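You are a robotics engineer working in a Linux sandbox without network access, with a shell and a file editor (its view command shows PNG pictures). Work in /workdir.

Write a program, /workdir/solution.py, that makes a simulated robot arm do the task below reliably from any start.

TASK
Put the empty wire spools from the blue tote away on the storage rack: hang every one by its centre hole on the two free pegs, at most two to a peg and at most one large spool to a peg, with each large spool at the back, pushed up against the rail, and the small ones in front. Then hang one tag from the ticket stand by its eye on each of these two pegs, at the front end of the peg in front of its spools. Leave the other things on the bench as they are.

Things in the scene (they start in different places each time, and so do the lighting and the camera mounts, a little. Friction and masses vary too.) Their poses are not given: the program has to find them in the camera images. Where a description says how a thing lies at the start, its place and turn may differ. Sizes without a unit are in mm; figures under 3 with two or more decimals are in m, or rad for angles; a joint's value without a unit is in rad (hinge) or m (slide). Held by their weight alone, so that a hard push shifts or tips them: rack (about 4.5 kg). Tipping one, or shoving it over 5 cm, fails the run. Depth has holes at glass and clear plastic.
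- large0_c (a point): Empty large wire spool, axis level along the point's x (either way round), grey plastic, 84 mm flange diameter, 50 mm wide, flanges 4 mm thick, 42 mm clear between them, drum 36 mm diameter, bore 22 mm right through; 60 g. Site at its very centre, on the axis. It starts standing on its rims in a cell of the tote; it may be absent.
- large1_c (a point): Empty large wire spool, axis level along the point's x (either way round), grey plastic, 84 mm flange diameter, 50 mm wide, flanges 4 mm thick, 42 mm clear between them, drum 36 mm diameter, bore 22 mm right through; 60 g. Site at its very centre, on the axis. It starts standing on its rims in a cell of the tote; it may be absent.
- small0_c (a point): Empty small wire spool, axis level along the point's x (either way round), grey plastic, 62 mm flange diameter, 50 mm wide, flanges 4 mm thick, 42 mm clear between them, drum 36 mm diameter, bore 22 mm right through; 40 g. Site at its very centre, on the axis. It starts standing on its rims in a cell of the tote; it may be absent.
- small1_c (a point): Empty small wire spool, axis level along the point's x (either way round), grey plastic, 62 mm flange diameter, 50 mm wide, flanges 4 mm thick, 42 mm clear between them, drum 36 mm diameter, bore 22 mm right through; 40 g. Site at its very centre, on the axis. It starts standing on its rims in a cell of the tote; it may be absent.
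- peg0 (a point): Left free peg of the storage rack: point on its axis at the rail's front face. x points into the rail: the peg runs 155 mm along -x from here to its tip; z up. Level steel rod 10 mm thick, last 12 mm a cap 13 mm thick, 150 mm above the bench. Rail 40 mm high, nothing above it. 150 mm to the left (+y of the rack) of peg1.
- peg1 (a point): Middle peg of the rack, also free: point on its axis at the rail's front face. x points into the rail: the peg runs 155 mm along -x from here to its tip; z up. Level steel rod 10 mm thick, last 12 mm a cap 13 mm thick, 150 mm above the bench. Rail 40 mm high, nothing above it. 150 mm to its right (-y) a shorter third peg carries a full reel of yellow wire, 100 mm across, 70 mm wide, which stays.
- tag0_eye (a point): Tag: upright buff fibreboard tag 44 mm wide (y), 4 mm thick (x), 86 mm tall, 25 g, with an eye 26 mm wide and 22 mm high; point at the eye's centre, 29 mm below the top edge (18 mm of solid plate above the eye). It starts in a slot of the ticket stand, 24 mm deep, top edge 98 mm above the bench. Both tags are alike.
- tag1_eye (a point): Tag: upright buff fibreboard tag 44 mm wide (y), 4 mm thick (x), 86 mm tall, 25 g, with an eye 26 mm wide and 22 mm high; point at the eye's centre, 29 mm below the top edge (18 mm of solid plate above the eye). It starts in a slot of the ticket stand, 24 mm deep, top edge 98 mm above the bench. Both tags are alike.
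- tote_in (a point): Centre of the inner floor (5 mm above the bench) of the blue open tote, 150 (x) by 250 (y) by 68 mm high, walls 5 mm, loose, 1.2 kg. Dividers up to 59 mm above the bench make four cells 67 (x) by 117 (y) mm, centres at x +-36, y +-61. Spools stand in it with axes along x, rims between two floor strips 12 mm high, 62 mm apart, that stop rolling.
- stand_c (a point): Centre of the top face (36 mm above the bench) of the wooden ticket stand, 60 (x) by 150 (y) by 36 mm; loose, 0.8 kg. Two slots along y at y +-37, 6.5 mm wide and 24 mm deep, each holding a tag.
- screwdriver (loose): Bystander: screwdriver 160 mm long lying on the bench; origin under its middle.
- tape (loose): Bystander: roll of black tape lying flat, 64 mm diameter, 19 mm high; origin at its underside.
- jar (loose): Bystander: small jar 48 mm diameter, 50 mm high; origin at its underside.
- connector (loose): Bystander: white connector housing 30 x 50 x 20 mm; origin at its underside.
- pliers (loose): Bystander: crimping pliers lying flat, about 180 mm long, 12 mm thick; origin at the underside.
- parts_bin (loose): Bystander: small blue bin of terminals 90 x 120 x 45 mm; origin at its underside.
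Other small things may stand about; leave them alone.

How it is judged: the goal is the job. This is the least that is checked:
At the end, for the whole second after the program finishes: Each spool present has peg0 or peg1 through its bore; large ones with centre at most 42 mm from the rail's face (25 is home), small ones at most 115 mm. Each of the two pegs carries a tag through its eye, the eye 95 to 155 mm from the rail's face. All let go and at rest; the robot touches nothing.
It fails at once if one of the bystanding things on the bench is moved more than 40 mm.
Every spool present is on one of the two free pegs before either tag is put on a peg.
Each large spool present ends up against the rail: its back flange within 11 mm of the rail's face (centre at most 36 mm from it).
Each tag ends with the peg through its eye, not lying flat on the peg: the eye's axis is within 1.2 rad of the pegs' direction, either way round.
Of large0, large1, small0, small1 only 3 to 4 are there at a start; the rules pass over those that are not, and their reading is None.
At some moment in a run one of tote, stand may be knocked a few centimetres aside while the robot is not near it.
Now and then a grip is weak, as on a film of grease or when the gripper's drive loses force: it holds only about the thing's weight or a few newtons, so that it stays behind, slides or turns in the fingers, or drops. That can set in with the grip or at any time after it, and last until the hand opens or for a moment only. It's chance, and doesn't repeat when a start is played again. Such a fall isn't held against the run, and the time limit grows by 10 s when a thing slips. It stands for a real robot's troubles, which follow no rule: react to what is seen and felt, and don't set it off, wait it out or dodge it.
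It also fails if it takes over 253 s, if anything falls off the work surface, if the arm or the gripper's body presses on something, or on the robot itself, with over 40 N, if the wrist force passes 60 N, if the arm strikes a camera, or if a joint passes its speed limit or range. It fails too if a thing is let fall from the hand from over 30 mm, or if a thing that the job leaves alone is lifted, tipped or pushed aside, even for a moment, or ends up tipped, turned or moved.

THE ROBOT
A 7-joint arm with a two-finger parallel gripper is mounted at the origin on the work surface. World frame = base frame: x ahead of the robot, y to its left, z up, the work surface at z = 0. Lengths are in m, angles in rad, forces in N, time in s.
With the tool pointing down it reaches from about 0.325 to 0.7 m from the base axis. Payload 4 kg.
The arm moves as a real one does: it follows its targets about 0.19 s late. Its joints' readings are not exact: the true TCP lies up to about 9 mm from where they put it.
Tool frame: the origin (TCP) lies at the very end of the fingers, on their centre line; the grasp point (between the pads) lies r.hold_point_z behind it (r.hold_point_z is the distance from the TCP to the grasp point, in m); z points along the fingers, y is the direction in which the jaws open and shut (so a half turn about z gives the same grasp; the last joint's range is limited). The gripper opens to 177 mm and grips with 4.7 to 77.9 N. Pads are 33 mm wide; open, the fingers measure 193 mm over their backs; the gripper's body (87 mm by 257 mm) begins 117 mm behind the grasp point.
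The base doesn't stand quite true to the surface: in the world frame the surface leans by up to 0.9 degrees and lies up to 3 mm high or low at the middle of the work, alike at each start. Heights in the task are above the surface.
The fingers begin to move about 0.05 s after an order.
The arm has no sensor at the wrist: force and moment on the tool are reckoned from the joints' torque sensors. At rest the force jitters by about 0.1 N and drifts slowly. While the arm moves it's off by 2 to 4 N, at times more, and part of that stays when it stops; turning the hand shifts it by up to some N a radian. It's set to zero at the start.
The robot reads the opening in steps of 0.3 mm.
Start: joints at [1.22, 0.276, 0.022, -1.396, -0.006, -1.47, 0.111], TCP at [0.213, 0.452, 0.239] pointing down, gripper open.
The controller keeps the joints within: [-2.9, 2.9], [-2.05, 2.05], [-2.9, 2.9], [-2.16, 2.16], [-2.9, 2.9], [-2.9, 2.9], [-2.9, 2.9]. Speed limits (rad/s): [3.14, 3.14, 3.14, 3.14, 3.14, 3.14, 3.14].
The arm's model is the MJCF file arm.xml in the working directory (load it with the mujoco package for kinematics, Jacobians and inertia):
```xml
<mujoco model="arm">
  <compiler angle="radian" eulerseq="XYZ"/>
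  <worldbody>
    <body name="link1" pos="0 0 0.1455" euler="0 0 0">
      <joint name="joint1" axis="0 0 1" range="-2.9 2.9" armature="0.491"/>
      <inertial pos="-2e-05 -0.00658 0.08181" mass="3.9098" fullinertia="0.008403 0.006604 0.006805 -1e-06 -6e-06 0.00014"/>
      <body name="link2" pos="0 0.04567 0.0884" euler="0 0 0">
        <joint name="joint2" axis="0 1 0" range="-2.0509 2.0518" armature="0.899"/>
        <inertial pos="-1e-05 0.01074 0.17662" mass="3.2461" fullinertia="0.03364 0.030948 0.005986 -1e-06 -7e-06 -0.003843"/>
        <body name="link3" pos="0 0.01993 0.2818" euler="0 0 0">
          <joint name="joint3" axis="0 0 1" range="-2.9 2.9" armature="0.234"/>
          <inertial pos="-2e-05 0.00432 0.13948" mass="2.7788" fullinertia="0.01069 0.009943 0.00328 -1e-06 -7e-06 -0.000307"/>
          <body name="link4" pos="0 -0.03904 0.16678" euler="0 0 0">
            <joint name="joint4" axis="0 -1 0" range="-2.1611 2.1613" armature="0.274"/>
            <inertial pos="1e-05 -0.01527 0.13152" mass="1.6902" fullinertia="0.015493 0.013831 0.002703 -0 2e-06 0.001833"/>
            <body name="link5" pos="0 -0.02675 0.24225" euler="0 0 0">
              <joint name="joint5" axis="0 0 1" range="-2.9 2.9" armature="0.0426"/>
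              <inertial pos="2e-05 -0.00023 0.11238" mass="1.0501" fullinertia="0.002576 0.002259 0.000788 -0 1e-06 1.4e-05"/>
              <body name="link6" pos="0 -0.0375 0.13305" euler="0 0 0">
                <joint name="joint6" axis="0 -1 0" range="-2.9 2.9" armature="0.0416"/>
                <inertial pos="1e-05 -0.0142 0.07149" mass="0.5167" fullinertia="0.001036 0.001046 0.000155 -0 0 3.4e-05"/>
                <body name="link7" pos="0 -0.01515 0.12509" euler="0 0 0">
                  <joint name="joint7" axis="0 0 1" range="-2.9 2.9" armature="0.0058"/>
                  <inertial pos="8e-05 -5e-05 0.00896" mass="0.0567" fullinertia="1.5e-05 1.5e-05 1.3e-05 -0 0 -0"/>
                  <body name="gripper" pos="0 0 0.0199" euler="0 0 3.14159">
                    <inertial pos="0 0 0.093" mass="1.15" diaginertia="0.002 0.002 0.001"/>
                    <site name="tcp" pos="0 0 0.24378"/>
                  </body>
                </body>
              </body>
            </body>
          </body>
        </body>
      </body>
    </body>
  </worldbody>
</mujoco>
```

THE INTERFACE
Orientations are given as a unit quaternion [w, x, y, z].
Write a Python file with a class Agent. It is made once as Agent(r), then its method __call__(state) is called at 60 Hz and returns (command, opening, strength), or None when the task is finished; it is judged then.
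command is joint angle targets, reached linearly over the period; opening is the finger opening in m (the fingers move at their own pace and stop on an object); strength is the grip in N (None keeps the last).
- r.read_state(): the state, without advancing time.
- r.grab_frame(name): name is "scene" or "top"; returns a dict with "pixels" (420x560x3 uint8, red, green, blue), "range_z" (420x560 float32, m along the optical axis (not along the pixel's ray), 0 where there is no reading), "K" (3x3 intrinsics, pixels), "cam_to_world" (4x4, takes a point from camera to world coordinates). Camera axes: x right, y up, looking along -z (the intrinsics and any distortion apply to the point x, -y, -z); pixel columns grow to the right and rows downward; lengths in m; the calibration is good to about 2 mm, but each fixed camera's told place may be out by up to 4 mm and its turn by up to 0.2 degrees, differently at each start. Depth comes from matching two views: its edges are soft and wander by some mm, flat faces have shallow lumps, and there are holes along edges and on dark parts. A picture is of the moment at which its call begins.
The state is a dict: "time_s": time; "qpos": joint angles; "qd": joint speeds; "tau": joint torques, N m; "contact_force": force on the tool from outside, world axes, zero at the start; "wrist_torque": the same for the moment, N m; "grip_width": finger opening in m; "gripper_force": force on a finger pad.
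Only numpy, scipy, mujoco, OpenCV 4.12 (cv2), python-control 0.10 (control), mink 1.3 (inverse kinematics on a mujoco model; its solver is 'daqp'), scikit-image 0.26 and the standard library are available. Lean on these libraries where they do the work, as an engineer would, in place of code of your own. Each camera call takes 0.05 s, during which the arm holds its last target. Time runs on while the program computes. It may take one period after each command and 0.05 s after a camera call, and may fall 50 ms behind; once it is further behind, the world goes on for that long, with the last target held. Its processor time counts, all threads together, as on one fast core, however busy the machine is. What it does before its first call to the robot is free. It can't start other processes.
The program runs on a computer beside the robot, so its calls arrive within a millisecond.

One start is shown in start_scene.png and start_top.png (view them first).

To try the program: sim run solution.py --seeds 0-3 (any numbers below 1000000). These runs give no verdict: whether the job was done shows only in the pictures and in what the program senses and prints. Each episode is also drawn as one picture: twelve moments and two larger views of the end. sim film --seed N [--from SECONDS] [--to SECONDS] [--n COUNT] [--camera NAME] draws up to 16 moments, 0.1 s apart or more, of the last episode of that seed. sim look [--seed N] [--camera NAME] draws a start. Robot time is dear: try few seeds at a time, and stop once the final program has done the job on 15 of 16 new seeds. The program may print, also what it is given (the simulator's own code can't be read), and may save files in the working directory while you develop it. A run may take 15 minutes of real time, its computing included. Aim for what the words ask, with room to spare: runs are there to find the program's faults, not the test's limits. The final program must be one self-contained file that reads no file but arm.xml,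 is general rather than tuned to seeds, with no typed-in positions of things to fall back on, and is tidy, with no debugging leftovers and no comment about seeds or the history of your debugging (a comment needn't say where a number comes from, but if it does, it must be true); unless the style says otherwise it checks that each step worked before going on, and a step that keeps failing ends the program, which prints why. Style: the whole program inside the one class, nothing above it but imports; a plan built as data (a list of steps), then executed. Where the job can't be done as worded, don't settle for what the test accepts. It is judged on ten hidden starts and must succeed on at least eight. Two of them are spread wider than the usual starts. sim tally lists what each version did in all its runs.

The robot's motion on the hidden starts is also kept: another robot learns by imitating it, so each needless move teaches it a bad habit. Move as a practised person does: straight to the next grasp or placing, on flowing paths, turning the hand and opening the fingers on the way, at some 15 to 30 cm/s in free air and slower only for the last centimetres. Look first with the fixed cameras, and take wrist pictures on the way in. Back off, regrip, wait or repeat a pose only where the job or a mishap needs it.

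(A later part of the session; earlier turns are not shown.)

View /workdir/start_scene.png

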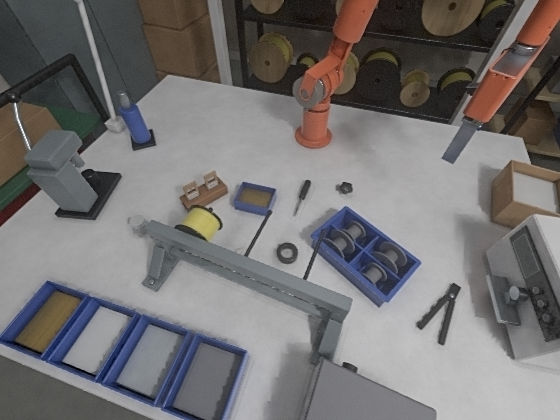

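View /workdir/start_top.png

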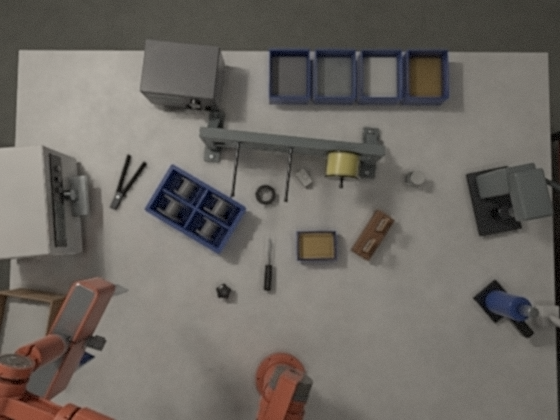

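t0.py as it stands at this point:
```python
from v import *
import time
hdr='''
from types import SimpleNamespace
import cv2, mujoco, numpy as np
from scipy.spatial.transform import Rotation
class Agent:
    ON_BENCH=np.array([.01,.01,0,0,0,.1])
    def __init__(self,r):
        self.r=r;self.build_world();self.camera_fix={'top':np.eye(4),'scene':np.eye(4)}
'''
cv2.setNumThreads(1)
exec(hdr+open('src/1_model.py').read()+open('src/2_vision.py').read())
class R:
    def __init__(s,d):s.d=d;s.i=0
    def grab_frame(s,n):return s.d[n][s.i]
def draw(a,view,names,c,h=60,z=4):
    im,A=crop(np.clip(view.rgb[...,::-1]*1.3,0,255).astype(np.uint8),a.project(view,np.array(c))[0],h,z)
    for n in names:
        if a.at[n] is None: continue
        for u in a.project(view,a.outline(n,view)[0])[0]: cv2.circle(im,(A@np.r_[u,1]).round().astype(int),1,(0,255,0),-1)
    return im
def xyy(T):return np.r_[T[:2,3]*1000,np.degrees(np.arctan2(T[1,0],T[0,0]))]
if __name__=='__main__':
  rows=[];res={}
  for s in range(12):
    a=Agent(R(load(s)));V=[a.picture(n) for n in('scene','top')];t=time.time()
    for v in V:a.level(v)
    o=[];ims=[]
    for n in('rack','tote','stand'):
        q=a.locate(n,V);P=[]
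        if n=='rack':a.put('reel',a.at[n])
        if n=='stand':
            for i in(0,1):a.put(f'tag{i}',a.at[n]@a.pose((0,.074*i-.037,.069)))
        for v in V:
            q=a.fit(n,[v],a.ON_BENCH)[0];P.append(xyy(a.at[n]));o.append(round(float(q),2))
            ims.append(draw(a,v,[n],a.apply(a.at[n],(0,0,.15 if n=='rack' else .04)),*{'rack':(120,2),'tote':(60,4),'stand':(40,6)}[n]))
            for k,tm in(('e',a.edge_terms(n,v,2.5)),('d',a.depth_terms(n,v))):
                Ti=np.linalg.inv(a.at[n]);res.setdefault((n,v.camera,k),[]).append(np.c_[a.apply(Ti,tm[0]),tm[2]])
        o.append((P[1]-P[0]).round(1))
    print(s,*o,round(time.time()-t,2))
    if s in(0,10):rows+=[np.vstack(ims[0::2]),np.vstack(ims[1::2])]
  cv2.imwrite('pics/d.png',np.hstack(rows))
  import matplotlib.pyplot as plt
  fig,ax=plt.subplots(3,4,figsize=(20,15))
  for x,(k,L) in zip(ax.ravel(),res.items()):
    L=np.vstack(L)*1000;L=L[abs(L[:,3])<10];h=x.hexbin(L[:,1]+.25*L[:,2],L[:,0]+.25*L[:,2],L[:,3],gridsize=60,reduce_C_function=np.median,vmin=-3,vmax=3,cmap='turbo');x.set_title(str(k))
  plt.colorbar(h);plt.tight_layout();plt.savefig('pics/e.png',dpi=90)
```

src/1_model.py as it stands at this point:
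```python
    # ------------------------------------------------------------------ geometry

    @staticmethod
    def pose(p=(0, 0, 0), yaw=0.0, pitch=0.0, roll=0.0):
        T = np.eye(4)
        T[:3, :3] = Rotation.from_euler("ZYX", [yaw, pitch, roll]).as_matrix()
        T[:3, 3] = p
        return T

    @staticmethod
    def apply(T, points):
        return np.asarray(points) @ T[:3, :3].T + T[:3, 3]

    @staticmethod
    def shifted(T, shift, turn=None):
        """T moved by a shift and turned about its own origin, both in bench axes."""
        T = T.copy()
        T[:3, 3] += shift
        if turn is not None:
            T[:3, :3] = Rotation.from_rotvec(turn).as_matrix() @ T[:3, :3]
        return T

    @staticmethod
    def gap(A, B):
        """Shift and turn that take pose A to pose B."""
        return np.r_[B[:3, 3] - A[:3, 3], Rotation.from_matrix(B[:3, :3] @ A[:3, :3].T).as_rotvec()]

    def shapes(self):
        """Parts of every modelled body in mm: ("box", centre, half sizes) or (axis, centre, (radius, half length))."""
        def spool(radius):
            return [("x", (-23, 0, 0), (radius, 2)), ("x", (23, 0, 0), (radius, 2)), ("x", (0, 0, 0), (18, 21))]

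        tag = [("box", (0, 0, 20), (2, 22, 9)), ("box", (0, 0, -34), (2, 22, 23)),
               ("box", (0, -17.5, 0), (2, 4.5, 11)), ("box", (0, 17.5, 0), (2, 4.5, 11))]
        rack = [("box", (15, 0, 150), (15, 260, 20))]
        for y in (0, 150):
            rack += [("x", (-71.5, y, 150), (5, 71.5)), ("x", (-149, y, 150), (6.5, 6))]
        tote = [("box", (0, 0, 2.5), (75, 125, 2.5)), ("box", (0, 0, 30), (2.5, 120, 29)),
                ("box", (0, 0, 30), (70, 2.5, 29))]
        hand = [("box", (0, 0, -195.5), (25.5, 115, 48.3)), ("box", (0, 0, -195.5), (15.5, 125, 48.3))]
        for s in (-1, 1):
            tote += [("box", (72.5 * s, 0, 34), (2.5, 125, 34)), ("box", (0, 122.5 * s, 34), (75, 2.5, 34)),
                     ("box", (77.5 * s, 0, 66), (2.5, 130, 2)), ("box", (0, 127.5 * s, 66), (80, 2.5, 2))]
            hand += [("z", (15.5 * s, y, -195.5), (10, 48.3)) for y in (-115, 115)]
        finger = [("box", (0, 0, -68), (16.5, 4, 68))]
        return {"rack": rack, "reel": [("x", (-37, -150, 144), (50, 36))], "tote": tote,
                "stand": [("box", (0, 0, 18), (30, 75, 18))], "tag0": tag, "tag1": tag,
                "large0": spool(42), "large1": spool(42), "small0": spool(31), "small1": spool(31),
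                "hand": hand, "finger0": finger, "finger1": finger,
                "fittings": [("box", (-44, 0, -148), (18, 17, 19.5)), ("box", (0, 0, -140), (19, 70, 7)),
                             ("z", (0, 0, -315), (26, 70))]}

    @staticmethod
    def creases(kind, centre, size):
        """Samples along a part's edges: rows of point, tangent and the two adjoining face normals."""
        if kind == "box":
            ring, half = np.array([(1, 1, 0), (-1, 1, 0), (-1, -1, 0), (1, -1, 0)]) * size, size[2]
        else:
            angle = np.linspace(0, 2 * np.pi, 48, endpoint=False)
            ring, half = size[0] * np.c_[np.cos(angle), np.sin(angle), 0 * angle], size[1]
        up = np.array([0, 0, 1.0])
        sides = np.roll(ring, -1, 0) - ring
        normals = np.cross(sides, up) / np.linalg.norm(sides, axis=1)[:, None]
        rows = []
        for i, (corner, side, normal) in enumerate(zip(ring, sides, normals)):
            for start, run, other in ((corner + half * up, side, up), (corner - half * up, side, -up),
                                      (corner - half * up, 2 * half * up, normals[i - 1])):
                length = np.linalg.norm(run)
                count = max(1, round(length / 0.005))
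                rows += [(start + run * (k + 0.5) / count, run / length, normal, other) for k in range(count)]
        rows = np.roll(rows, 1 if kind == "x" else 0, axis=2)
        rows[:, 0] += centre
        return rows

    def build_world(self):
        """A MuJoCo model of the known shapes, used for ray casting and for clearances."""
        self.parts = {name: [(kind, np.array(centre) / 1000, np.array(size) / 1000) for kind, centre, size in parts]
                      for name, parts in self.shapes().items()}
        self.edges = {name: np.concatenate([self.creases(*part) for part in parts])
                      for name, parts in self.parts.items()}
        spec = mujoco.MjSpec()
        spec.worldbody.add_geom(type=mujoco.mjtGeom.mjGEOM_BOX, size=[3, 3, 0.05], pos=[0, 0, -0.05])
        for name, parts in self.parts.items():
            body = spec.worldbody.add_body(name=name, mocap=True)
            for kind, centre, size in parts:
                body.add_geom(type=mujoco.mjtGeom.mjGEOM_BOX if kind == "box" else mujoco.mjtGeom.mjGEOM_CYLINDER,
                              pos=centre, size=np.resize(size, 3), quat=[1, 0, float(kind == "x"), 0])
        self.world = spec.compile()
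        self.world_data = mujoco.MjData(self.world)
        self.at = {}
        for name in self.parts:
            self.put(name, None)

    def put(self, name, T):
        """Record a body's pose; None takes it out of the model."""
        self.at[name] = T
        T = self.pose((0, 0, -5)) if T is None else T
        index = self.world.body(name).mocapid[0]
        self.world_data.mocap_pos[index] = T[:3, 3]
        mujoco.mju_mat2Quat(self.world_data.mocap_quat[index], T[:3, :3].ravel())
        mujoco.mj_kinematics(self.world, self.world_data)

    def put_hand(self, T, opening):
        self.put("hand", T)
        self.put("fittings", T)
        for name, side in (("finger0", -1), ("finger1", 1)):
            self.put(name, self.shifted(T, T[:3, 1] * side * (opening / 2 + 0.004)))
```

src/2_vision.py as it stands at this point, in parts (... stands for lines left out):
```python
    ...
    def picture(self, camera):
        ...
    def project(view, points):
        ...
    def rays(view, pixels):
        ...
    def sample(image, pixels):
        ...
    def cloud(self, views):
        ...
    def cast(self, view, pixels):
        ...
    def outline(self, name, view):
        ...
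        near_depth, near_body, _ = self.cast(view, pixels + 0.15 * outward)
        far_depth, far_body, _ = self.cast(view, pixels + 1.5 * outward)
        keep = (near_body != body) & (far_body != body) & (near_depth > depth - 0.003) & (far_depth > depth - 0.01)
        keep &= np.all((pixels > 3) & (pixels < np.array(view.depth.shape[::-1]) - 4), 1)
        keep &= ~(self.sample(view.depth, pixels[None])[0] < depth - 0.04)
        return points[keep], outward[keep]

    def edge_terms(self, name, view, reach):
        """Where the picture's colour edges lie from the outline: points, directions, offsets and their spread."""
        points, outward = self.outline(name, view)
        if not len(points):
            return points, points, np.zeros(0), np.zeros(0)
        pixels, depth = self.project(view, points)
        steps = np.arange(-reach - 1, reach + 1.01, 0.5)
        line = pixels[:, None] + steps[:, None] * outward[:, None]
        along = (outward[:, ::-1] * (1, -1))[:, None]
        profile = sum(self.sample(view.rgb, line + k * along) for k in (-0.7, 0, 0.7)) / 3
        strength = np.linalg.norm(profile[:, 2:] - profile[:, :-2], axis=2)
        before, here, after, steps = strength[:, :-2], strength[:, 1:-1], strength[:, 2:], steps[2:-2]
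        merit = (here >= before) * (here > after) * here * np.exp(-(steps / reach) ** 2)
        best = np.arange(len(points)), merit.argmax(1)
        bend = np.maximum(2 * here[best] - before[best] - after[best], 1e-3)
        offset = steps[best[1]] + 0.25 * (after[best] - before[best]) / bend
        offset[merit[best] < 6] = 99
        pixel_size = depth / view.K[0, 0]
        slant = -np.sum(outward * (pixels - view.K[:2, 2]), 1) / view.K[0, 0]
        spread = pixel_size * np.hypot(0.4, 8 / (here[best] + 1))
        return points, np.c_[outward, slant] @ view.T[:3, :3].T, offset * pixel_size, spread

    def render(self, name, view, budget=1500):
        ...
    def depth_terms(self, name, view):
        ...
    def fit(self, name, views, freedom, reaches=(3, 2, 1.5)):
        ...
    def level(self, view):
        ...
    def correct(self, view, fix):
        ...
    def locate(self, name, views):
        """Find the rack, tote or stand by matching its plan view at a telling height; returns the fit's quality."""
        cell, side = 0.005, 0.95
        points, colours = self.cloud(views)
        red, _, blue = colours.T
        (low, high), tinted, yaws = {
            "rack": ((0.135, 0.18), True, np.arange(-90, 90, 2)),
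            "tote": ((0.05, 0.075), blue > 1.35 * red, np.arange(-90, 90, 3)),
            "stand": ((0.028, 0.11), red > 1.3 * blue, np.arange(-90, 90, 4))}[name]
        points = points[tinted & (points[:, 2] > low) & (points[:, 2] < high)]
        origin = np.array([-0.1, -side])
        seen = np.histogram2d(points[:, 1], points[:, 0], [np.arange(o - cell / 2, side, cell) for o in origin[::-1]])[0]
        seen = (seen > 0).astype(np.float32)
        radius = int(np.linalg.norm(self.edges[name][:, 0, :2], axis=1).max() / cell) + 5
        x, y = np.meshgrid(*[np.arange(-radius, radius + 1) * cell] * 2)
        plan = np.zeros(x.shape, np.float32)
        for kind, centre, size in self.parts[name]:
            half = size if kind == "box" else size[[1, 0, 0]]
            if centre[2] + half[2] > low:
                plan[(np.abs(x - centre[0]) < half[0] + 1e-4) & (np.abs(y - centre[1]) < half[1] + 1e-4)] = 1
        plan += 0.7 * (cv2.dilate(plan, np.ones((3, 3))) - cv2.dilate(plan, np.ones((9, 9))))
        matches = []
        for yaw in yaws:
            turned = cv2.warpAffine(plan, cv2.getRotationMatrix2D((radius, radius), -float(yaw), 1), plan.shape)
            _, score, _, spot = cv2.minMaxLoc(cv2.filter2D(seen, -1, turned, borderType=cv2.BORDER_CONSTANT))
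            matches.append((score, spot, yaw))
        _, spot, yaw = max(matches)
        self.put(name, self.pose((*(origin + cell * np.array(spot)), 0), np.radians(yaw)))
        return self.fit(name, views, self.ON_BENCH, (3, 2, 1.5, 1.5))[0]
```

```bash
cd /workdir; cat > ed.py <<'E'
def rep(f,a,b,n=1):
    f='src/'+f if not '/' in f else f
    s=open(f).read();assert s.count(a)>=1,(f,a);assert n==0 or s.count(a)==n,(f,a,s.count(a));open(f,'w').write(s.replace(a,b))
E
python - <<'E'
from ed import rep
f='1_model.py'
rep(f,'''("box", (77.5 * s, 0, 66), (2.5, 130, 2)), ("box", (0, 127.5 * s, 66), (80, 2.5, 2))]''','''("box", (78 * s, 0, 65), (3, 131, 3)), ("box", (0, 128 * s, 65), (81, 3, 3)),
                     ("box", (0, 26 * s, 11), (70, 4, 6)), ("box", (0, 96 * s, 11), (70, 4, 6))]''')
f='2_vision.py'
rep(f,'''    def edge_terms(self''','''    def contrast(self, name, change):
        """Edge strength of a colour change met on leaving a body's outline."""
        if name in ("rack", "tote", "stand"):
            return np.maximum(change @ np.float32([0.7, 0.7, 0.1]), 0)
        if name in self.SPOOLS and self.in_tote(self.at[name]):
            return np.maximum(change @ np.float32([-1, -0.9, 0.7]), 0)
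        return np.linalg.norm(change, axis=-1)

    def in_tote(self, T):
        return np.all(np.abs(self.apply(np.linalg.inv(self.at["tote"]), T[:3, 3])) < (0.075, 0.125, 0.07))

    def snap(self, name, views, span, spacing=0.002):
        """Shift a body, within a span along its own axes, to where its outline meets the strongest edges."""
        T = self.at[name]
        axes = [np.arange(-round(s / spacing), round(s / spacing) + 1) * spacing for s in span]
        shifts = np.stack(np.meshgrid(*axes), -1).reshape(-1, 3) @ T[:3, :3].T
        merit = -np.linalg.norm(shifts, axis=1)
        for view in views:
            points, outward = self.outline(name, view)
            if len(points) > 10:
                thin = slice(None, None, 1 + len(points) // 200)
                pixels, half = self.project(view, points[thin] + shifts[:, None])[0], 0.7 * outward[thin]
                change = self.sample(view.rgb, pixels + half) - self.sample(view.rgb, pixels - half)
                merit += np.minimum(self.contrast(name, change), 80).sum(1)
        self.put(name, self.shifted(T, shifts[merit.argmax()]))

    def edge_terms(self''')
rep(f,"np.linalg.norm(profile[:, 2:] - profile[:, :-2], axis=2)","self.contrast(name, profile[:, 2:] - profile[:, :-2])")
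rep(f,'''        return self.fit(name, views, self.ON_BENCH, (3, 2, 1.5, 1.5))[0]
''','''        return self.settle(name, views[:1])

    def settle(self, name, views):
        """Refine the pose of something that stands on the bench."""
        self.snap(name, views, (0.012, 0.012, 0))
        return self.fit(name, views, self.ON_BENCH)[0]

    def mismatch(self, name, views):
        """How much worse (positive) or better (negative) a body explains the depth readings than its absence."""
        T, total = self.at[name], 0.0
        for view in views:
            shot = self.render(name, view, 4000)
            self.put(name, None)
            without = self.cast(view, shot.pixels.reshape(-1, 2))[0].reshape(shot.depth.shape)
            self.put(name, T)
            errors = [np.minimum(np.abs(cv2.GaussianBlur(depth, (0, 0), 1.0 / shot.stride) - shot.measured), 0.02)
                      for depth in (shot.depth, without)]
            total += np.nansum(errors[0] - errors[1]) * shot.stride ** 2
        return total
''')
E
cat > t1.py <<'E'
from t0 import *
def survey(a):
    V=[a.picture(n) for n in('scene','top')]
    for v in V:a.level(v)
    S,Tp=[],[];keep={};qs=[]
    for n in('rack','tote','stand'):
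        qs.append(a.locate(n,V));keep[n]=a.at[n];qs.append(a.settle(n,V[1:]));pts=a.edges[n][:,0].mean(0)+np.array([[0,.05,0],[0,-.05,0]])
        S+=list(a.apply(keep[n],pts));Tp+=list(a.apply(a.at[n],pts));a.put(n,keep[n])
    S,Tp=np.array(S)@[1,1j,0],np.array(Tp)@[1,1j,0];yaw=np.angle(np.vdot(Tp-Tp.mean(),S-S.mean()));sh=S.mean()-Tp.mean()*np.exp(1j*yaw)
    a.correct(V[1],a.pose((sh.real,sh.imag,0),yaw));a.put('reel',a.at['rack'])
    print('reg',(abs(Tp*np.exp(1j*yaw)+sh-S)*1000).round(1),np.round(qs,2),xyy(a.at['rack']).round(),xyy(a.at['tote']).round(),xyy(a.at['stand']).round())
    return V
if __name__=='__main__':
 ims=[]
 for s in range(12):
    a=Agent(R(load(s)));V=survey(a);Tt=a.at['tote'];names=list(a.SPOOLS)
    found=[]
    for x in(-.036,.036):
      for y in(-.061,.061):
        o=[]
        for n,r in(('large0',.042),('small0',.031)):
            a.put(n,Tt@a.pose((x,y,.005+r)));a.snap(n,V,(.008,.008,0));q=a.fit(n,V,a.ON_BENCH*.5,(2,1.5))[0];o.append((a.mismatch(n,V),q,n,a.at[n]));a.put(n,None)
        b=min(o,key=lambda t:t[0]);txt=np.round([t[:2] for t in o],2).ravel()
        if b[0]<0: n=[k for k in names if k[:5]==b[2][:5]][0];names.remove(n);found.append((n,b[3],txt))
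        else: print('  empty',txt)
    for n,T,_ in found:a.put(n,T)
    for n,T,txt in found:
        P=[];t=time.time()
        for v in V:
            a.put(n,T);a.snap(n,[v],(.008,.008,0));q=a.fit(n,[v],a.ON_BENCH*.5,(2,1.5))[0];P.append(np.r_[xyy(np.linalg.inv(Tt)@a.at[n]),q])
        a.put(n,T);print('  ',n,txt,P[0].round(1),(P[1]-P[0]).round(1),round(time.time()-t,3))
    if s in(0,2,4,6,8,10):ims+=[draw(a,v,a.SPOOLS,a.apply(Tt,(0,0,.04)),48,5) for v in V]
 cv2.imwrite('pics/d.png',np.vstack([np.hstack(ims[i:i+4]) for i in(0,4,8)]))
E
sed -i 's/^    ON_BENCH=/    SPOOLS=("large0","large1","small0","small1");ON_BENCH=/' t0.py; python t1.py
cat > t2.py <<'E'
from t1 import *
ims=[];res={};obs=[]
for s in range(3):
    log,fr=loadc(s);r=R(fr[0]);a=Agent(r);survey(a);B=a.camera_fix['scene']
    for i,F in enumerate(fr):
        r.d=F;V=[a.picture(n) for n in('scene','top')];p,Rm=fk(F['st']['qpos']);T=np.eye(4);T[:3,:3]=Rm;T[:3,3]=p;T=B@T;o=[];w=F['st']['grip_width']
        for vs in([V[0]],V):
            t=time.time();a.put_hand(T,w)
            a.fit('hand',vs,np.array([.01]*3+[.002]*3),(5,4));a.put_hand(a.at['hand'],w)
            q,H=a.fit('hand',vs,np.array([.01]*3+[.03]*3),(2,1.5));o+=[(a.gap(T,a.at['hand'])*1000).round(1),round(q,2)]
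        print(i,*o,round(time.time()-t,3))
        for v in V:
            for k,tm in(('e',a.edge_terms('hand',v,2.5)),('d',a.depth_terms('hand',v)),('f',a.edge_terms('finger0',v,2.5)),('f',a.edge_terms('finger1',v,2.5))):
                Ti=np.linalg.inv(a.at['hand']);res.setdefault((v.camera,k),[]).append(np.c_[a.apply(Ti,tm[0]),tm[2]])
        if s==0:ims.append(draw(a,V[0],['hand','finger0','finger1','fittings'],a.apply(T,(0,0,-.14)),80,3))
cv2.imwrite('pics/e.png',np.vstack([np.hstack(ims[i:i+4]) for i in(0,4,8)]))
for k,L in res.items():
    L=np.vstack(L)*1000;L=L[abs(L[:,3])<10];x,y,z,e=L.T;print(k,end=' ')
    for nm,m in dict(topx=(z<-243)&(abs(x)>25),topy=(z<-243)&(abs(y)>124),top=(z<-243),botx=(abs(z+147.2)<.5)&(abs(x)>25),boty=(abs(z+147.2)<.5)&(abs(y)>124),xp=(x>25.4)&(abs(z+195)<45),xm=(x<-25.4)&(abs(z+195)<45),yy=(abs(y)>124.9)&(abs(z+195)<45),corner=(abs(y)>117)&(abs(x)>18)&(abs(z+195)<45),tip=z>-.1,fxp=(x>16)&(z>-100),fxm=(x<-16)&(z>-100)).items():
        if m.sum()>5:print(nm,round(np.median(e[m]),2),end='; ')
    print()
E
python t2.py
```

View /workdir/pics/d.png

View /workdir/pics/e.png

```text
reg [0.5 0.5 0.8 0.9 1.3 1.4] [0.74 0.51 0.99 0.84 0.93 0.95] [656. -66.  -8.] [468. 305.  11.] [ 369. -383.  -55.]
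   small0 [ 1.21  0.33 -9.08  0.91] [-36.5 -58.8   0.    0.9] [ 0.3 -0.4  0.1  0. ] 0.008
   small1 [ 1.24  0.43 -8.98  0.88] [-34.   59.5  -0.3   0.8] [-0.4 -0.  -0.1  0.1] 0.008
   large0 [-15.59   0.89  -3.82   0.58] [ 38.7 -60.5  -0.2   0.9] [-0.2 -1.  -1.6 -0. ] 0.008
   large1 [-14.42   0.78  -5.69   0.41] [32.4 61.9 -0.3  0.7] [ 0.1 -0.3 -1.4  0.1] 0.008
reg [1.  1.1 1.7 1.7 2.5 2.2] [0.69 0.55 0.98 0.92 0.96 1.  ] [663. -42.   7.] [449. 368.  15.] [ 398. -398.   71.]
   small0 [ 1.04  0.34 -9.3   0.86] [-37.2 -62.4   0.9   0.8] [ 0.5 -0.7 -0.2  0.1] 0.01
   large0 [-16.07   0.78  -5.68   0.53] [-37.9  63.   -0.6   0.6] [-0.6 -1.3 -0.1  0.2] 0.01
   large1 [-15.78   0.84  -5.39   0.63] [ 32.9 -61.2  -0.2   0.8] [-0.4 -1.1  0.5  0.1] 0.009
   small1 [  0.75   0.41 -10.2    0.84] [37.8 61.3 -1.1  0.9] [-0.2 -1.6  0.9 -0.1] 0.012
reg [0.3 0.6 1.7 1.6 1.6 1.2] [0.79 0.56 0.99 0.92 0.98 0.85] [637. -49.  -7.] [483. 328. -13.] [ 365. -329.   26.]
   small0 [ 1.6   0.28 -7.67  0.85] [-39.1 -60.3   0.8   0.9] [ 1.5 -0.4 -0.9 -0.2] 0.008
   large0 [-15.33   0.76  -5.92   0.47] [-36.8  62.6   0.8   0.8] [ 0.1 -1.5 -1.8 -0.1] 0.009
   large1 [-14.62   0.79  -4.24   0.56] [ 39.3 -60.6   0.    1. ] [ 0.6 -0.6  0.2 -0.2] 0.013
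   small1 [-1.2   0.39 -9.71  0.81] [35.2 62.3 -1.4  1. ] [ 1.  -1.6  1.1 -0.2] 0.01
reg [2.  1.8 0.3 0.6 1.6 1.7] [0.62 0.67 0.98 0.79 0.92 0.85] [688. -35.   1.] [511. 366. -26.] [ 451. -280.   59.]
   large0 [-12.82   0.81  -4.42   0.54] [-33.7 -60.7  -0.1   1. ] [-2.   2.3  0.5 -0.1] 0.012
   small0 [ 2.01  0.27 -9.5   0.89] [-36.3  62.5  -1.1   1. ] [-1.3  2.7  0.3 -0.1] 0.011
   large1 [-14.79   0.85  -5.3    0.47] [ 34.7 -60.4   1.1   1. ] [ 0.1  1.8 -0.7 -0.2] 0.012
   small1 [ -0.07   0.29 -10.18   0.8 ] [32.5 63.6 -1.1  1. ] [ 0.1  2.7 -0.8 -0.2] 0.011
reg [1.5 1.4 0.6 0.6 1.1 1.3] [0.66 0.53 0.96 0.91 0.96 0.77] [656. -94.  -6.] [461. 281.  40.] [ 340. -333.  -36.]
  empty [14.78  0.19  9.36  0.28]
   large0 [-13.45   0.82  -4.74   0.56] [-40.4  61.7   0.7   0.8] [ 0.1  0.5 -0.3  0.2] 0.009
   large1 [-13.87   0.89  -4.95   0.61] [ 32.5 -60.3  -1.6   0.8] [0.1 0.7 0.3 0.1] 0.009
   small0 [ -0.08   0.35 -10.23   0.79] [34.5 60.4  1.   0.8] [ 0.2  0.3  1.  -0.1] 0.008
reg [1.6 1.6 2.6 2.8 4.3 4.4] [0.68 0.45 0.98 0.81 0.95 0.84] [687. -80.  -3.] [501. 248. -27.] [ 466. -329.   15.]
   small0 [ 2.18  0.43 -7.26  0.74] [-40.3 -59.8  -1.2   1. ] [-0.9  4.4 -0.4 -0.1] 0.01
   small1 [ 1.39  0.54 -8.93  0.87] [-37.5  62.9  -1.9   0.9] [-0.9  3.3 -0.1  0.1] 0.009
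   large0 [-12.71   0.68  -5.81   0.49] [ 35.1 -61.7   1.6   0.9] [-1.1  4.  -1.2 -0.1] 0.01
   large1 [-14.65   0.82  -5.51   0.5 ] [36.1 61.5  0.   0.9] [-1.   2.6 -0.9 -0.1] 0.01
reg [1.3 1.3 0.8 0.5 0.9 0.7] [0.61 0.6  0.92 0.98 0.97 0.9 ] [641. -75.  -2.] [404. 285. -32.] [ 316. -341.   62.]
  empty [15.08  0.1   8.76  0.15]
   small0 [ 1.45  0.26 -7.97  0.74] [-40.6  62.5  -0.3   0.9] [-2.7 -0.5  1.5 -0.2] 0.008
   large0 [-12.43   0.77  -3.53   0.61] [ 32.3 -61.2   1.4   0.8] [-1.6 -0.1 -0.5 -0.1] 0.009
   small1 [ 1.79  0.27 -8.2   0.84] [37.1 59.3 -1.4  0.8] [-2.7  1.1  0.3 -0. ] 0.008
reg [1.2 1.4 0.9 0.9 0.6 0.6] [0.65 0.7  0.99 0.91 1.   0.85] [ 683. -117.   -5.] [486. 227.   3.] [ 315. -304.  -61.]
   large0 [-14.23   0.93  -5.47   0.51] [-33.8 -61.1  -0.5   1. ] [ 1.4 -0.3 -0.4 -0. ] 0.013
   large1 [-14.78   0.82  -6.01   0.55] [-38.9  62.    0.7   0.9] [ 3.1 -0.9  0.2  0. ] 0.013
   small0 [ 0.25  0.26 -9.74  0.8 ] [ 40.7 -59.6   2.2   1. ] [ 2.6  0.2 -0.1 -0.1] 0.012
   small1 [-0.16  0.27 -9.85  0.88] [34.4 60.7 -1.7  0.9] [ 2.3 -0.7 -0.5 -0.1] 0.012
reg [0.9 0.7 1.  1.  0.7 0.5] [0.63 0.57 0.96 0.96 0.99 0.93] [643. -32.   5.] [474. 265. -38.] [ 383. -254.    5.]
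   large0 [-13.53   0.83  -5.67   0.47] [-40.4 -62.6  -0.4   0.8] [ 0.3 -1.   0.   0.1] 0.014
   small0 [ 1.74  0.32 -9.28  0.89] [-39.4  59.2   0.8   1. ] [-0.7 -1.   0.4 -0.1] 0.013
   small1 [-0.85  0.44 -9.34  0.91] [ 34.3 -61.9  -0.6   0.9] [-0.4 -1.3  0.   0. ] 0.012
   large1 [-14.79   0.9   -6.09   0.54] [39.1 60.6 -0.8  0.8] [-0.9 -2.   0.2  0.2] 0.014
reg [1.8 1.1 1.3 1.8 1.4 1.3] [0.77 0.41 0.98 0.82 0.94 0.74] [671. -88.   4.] [478. 366.  26.] [ 418. -389.    5.]
   small0 [ 4.25  0.36 -9.93  0.84] [-40.7 -61.   -0.    0.9] [ 1.  -0.4  0.2 -0.1] 0.012
   large0 [-15.51   0.82  -5.95   0.67] [-40.7  62.7   0.5   0.8] [ 1.1 -2.1 -0.3 -0. ] 0.012
   small1 [  1.18   0.35 -11.58   0.9 ] [ 34.4 -60.1   1.4   0.9] [ 0.9 -0.8  0.4 -0. ] 0.009
   large1 [-16.59   0.82  -4.81   0.55] [34.8 62.2 -2.   0.7] [-0.2 -1.3 -0.6  0.2] 0.014
reg [1.5 1.7 1.5 1.  0.8 0.6] [0.67 0.63 0.78 0.77 0.98 0.85] [638. -10.  -6.] [462. 247. -89.] [ 335. -339.  -58.]
   large0 [-12.19   0.73  -3.93   0.56] [-34.6 -61.9   0.    0.7] [-0.3 -1.1  0.  -0. ] 0.008
   large1 [-13.07   0.71  -3.63   0.58] [-34.6  60.8   2.1   0.8] [-0.4 -0.9 -1.  -0. ] 0.008
   small0 [ 0.86  0.52 -8.45  0.69] [ 35.  -62.    2.8   0.7] [-0.3 -2.2 -0.7  0.1] 0.008
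   small1 [ 0.59  0.42 -8.29  0.74] [35.3 59.3  2.   0.7] [-0.8 -1.2  0.5  0. ] 0.008
reg [0.9 1.1 2.3 2.2 2.5 1.8] [0.63 0.45 0.97 0.95 0.93 0.85] [607.   7.  -8.] [457. 420.  74.] [ 398. -402.  -24.]
   small0 [-0.85  0.39 -9.81  0.85] [-40.5 -59.5  -0.4   0.9] [-0.8  1.3  1.3  0. ] 0.008
   large0 [-12.63   0.92  -4.33   0.53] [-38.4  62.   -0.1   0.9] [ 0.  -0.3  1.1  0.1] 0.009
   large1 [-16.95   0.83  -4.03   0.55] [ 34.8 -60.3   0.4   0.9] [-2.   0.9 -0.3  0. ] 0.009
   small1 [  0.21   0.35 -10.08   0.78] [32.3 62.1 -0.4  0.8] [-1.2  0.5 -0.2 -0. ] 0.008
reg [0.5 0.5 0.9 1.  1.4 1.3] [0.73 0.51 0.99 0.84 0.92 0.95] [656. -66.  -8.] [468. 305.  11.] [ 369. -383.  -55.]
0 [  2.4  -0.    3.4  19.8  13.1 -17.3] 0.81 [  6.4  -1.5   8.1  14.6  -8.  -19. ] 0.69 0.018
1 [ 2.  -6.5  8.9 -5.5 -0.5 -6.2] 0.83 [  1.2  -5.9   8.6   0.2   1.9 -10.8] 0.76 0.019
2 [ 0.5 -4.1 10.3  5.  16.2  3.6] 0.91 [ 3.5 -2.   8.4 15.7 -2.2  3.3] 0.68 0.019
3 [  0.4  -5.6  10.3 -12.   14.5   6.7] 0.87 [ 0.9 -2.   9.1  4.5 12.4  1.5] 0.61 0.018
4 [ 0.9 -1.9  7.9 -0.9 -7.2 -3.6] 0.76 [-0.8 -1.   7.7  4.   1.8 -8.2] 0.71 0.018
5 [-1.8 -7.4  7.2 -2.5 -2.  -9. ] 0.81 [-0.8 -7.6  7.2 -5.6 -7.3 -1.4] 0.81 0.019
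6 [ -6.1  -2.4   7.5 -10.6   4.3  -4.7] 0.72 [ -4.5  -2.3   7.4 -11.8  -3.6  -0.2] 0.76 0.018
7 [ -6.2  -1.5   9.4  -1.8  18.  -20.3] 0.97 [ -5.2   0.2   8.5  10.9  11.6 -11.2] 0.81 0.018
8 [-2.1 -2.5  7.9 -4.6 -2.9 -6.5] 0.75 [ -3.8  -1.4   7.4   1.4   4.  -10.5] 0.67 0.019
9 [-1.7 -5.4  8.3 -2.2 -1.2 -8.6] 0.58 [ -2.   -4.3   7.9   2.3  -0.5 -10.3] 0.55 0.022
10 [  1.1  -7.8   8.  -14.7  -4.4  -8.1] 0.8 [  1.8  -6.2   7.4  -1.5  -8.4 -16.7] 0.77 0.02
11 [ 0.4 -5.5  8.4 -4.  -4.3 -9. ] 0.66 [ 0.6 -5.1  8.2 -1.9 -6.1 -9. ] 0.64 0.023
reg [1.1 1.2 1.7 1.7 2.5 2.3] [0.68 0.56 0.98 0.92 0.97 1.  ] [663. -42.   7.] [449. 368.  15.] [ 398. -398.   71.]
0 [  4.7  -1.    1.8  10.5   2.8 -12.3] 0.74 [ 6.1 -4.  -0.3  5.5 -8.9  2.1] 0.75 0.018
1 [ 3.8 -5.6  0.9  2.2 -4.6 -5.9] 0.83 [  5.5  -5.3   0.5   5.  -13.   -2.1] 0.76 0.019
2 [ 3.7 -0.8  1.9 18.5  5.7  4.3] 0.83 [ 5.7 -1.   0.2 16.1 -8.4  2.6] 0.68 0.02
3 [  3.3  -4.3   1.5 -12.    5.8   7.3] 0.75 [  4.8  -5.    0.8 -18.6  -4.5   0.3] 0.72 0.019
4 [  5.8  -5.4   0.9   0.5 -23.2  -2.9] 0.8 [  3.5  -4.1   0.1   7.1 -12.7  -9. ] 0.72 0.018
5 [ 1.2 -6.9 -0.1 -3.6 -7.3 -6.8] 0.68 [  2.4  -4.6  -0.3   1.2 -13.3  -5.9] 0.62 0.018
6 [ -1.9  -2.5  -0.1 -12.4  -2.5   0.2] 0.73 [ -0.9  -3.6  -0.6 -14.4  -9.8  -0.9] 0.63 0.018
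7 [ -2.8   0.3   1.4   4.8  14.  -20. ] 0.93 [-2.1  0.8  0.4 10.3  7.7 -8.8] 0.69 0.019
8 [ 0.5 -1.7  1.1 -6.4 -7.1 -1.2] 0.67 [-1.  -0.5  0.5  0.7 -0.4 -2.9] 0.66 0.019
9 [ 0.2 -2.7  1.7 -0.7 -6.2 -6.3] 0.43 [ 0.2 -1.1  1.3  5.1 -7.  -8.4] 0.54 0.022
10 [  2.1  -5.1   1.7  -4.9  -4.5 -14. ] 0.78 [  4.1  -5.3   0.5  -3.7 -15.1 -16.6] 0.71 0.02
11 [ 1.6 -3.6  1.8 -3.9 -5.  -6.8] 0.58 [ 2.  -3.2  1.5 -1.3 -7.8 -7.8] 0.58 0.022
reg [0.4 0.6 1.7 1.6 1.6 1.2] [0.79 0.56 0.98 0.92 0.98 0.85] [637. -49.  -7.] [483. 328. -13.] [ 365. -329.   26.]
0 [  3.9   3.    2.7  20.    1.5 -12.6] 0.73 [  6.2  -1.3   0.6   3.1 -10.3 -21.3] 0.63 0.018
1 [  3.6  -1.8   1.9   5.5 -11.3  -7.3] 0.86 [  0.7  -0.6   1.5  13.9   1.1 -16.9] 0.74 0.019
2 [ 2.6 -1.2  2.5  4.7  4.5  5.5] 0.87 [ 5.4 -3.9  1.  -8.9 -8.5  1.4] 0.76 0.02
3 [ 0.3 -1.8  2.3 -7.1 12.4  9.4] 0.84 [-0.7 -3.3  1.  -4.6 -3.5  0.6] 0.71 0.019
4 [  1.8   1.8   0.5   2.5 -12.1  -4.9] 0.88 [ 0.5  2.8  0.2  7.2 -5.6 -9.8] 0.78 0.018
5 [-1.6 -5.3 -0.6 -7.5 -1.3 -4.4] 0.86 [-1.5 -4.7 -1.  -4.3 -2.8 -6.5] 0.78 0.021
6 [ -5.4  -0.4  -1.  -10.    3.9  -2. ] 0.73 [ -2.3  -0.2  -1.4  -9.6 -12.6  -4.2] 0.72 0.02
7 [ -5.1   1.4   0.9   4.2  16.  -18.5] 0.93 [-4.8  3.9  0.3 19.6 12.3 -9.7] 0.84 0.018
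8 [-1.8  0.5  1.  -2.4 -4.  -3.6] 0.73 [-2.7  1.   0.4  3.3 -0.5 -6.3] 0.54 0.02
9 [-1.3 -1.1  2.1 -0.4 -5.9 -6.1] 0.64 [-1.1 -0.9  1.5  4.8 -7.6 -8.3] 0.61 0.022
10 [ -1.3  -2.1   2.8   5.4   6.2 -15.6] 0.8 [  3.3  -3.7   0.6  -1.4 -16.4 -19.8] 0.69 0.02
11 [ 0.2 -2.7  2.1 -3.5 -5.1 -5.5] 0.64 [ 0.8 -2.   1.7 -0.1 -9.1 -7.6] 0.67 0.022
('scene', 'e') topx 1.43; topy 1.39; top 1.41; botx 0.04; boty 0.11; xp 0.1; xm 0.07; yy 0.21; corner 1.18; 
('scene', 'd') topx -0.31; topy 0.0; top 0.09; xp 0.18; xm 0.17; yy 0.33; corner -0.12; 
('scene', 'f') tip -3.16; fxp -0.22; fxm -2.02; 
('top', 'e') topx 0.22; topy -0.04; top 0.14; botx 1.02; boty 0.95; xp 0.18; xm 0.57; yy 0.35; corner 0.17; 
('top', 'd') top -1.45; xp 1.5; xm 2.03; yy 0.79; 
('top', 'f') tip -1.75; fxp -1.22; fxm -0.87;
```

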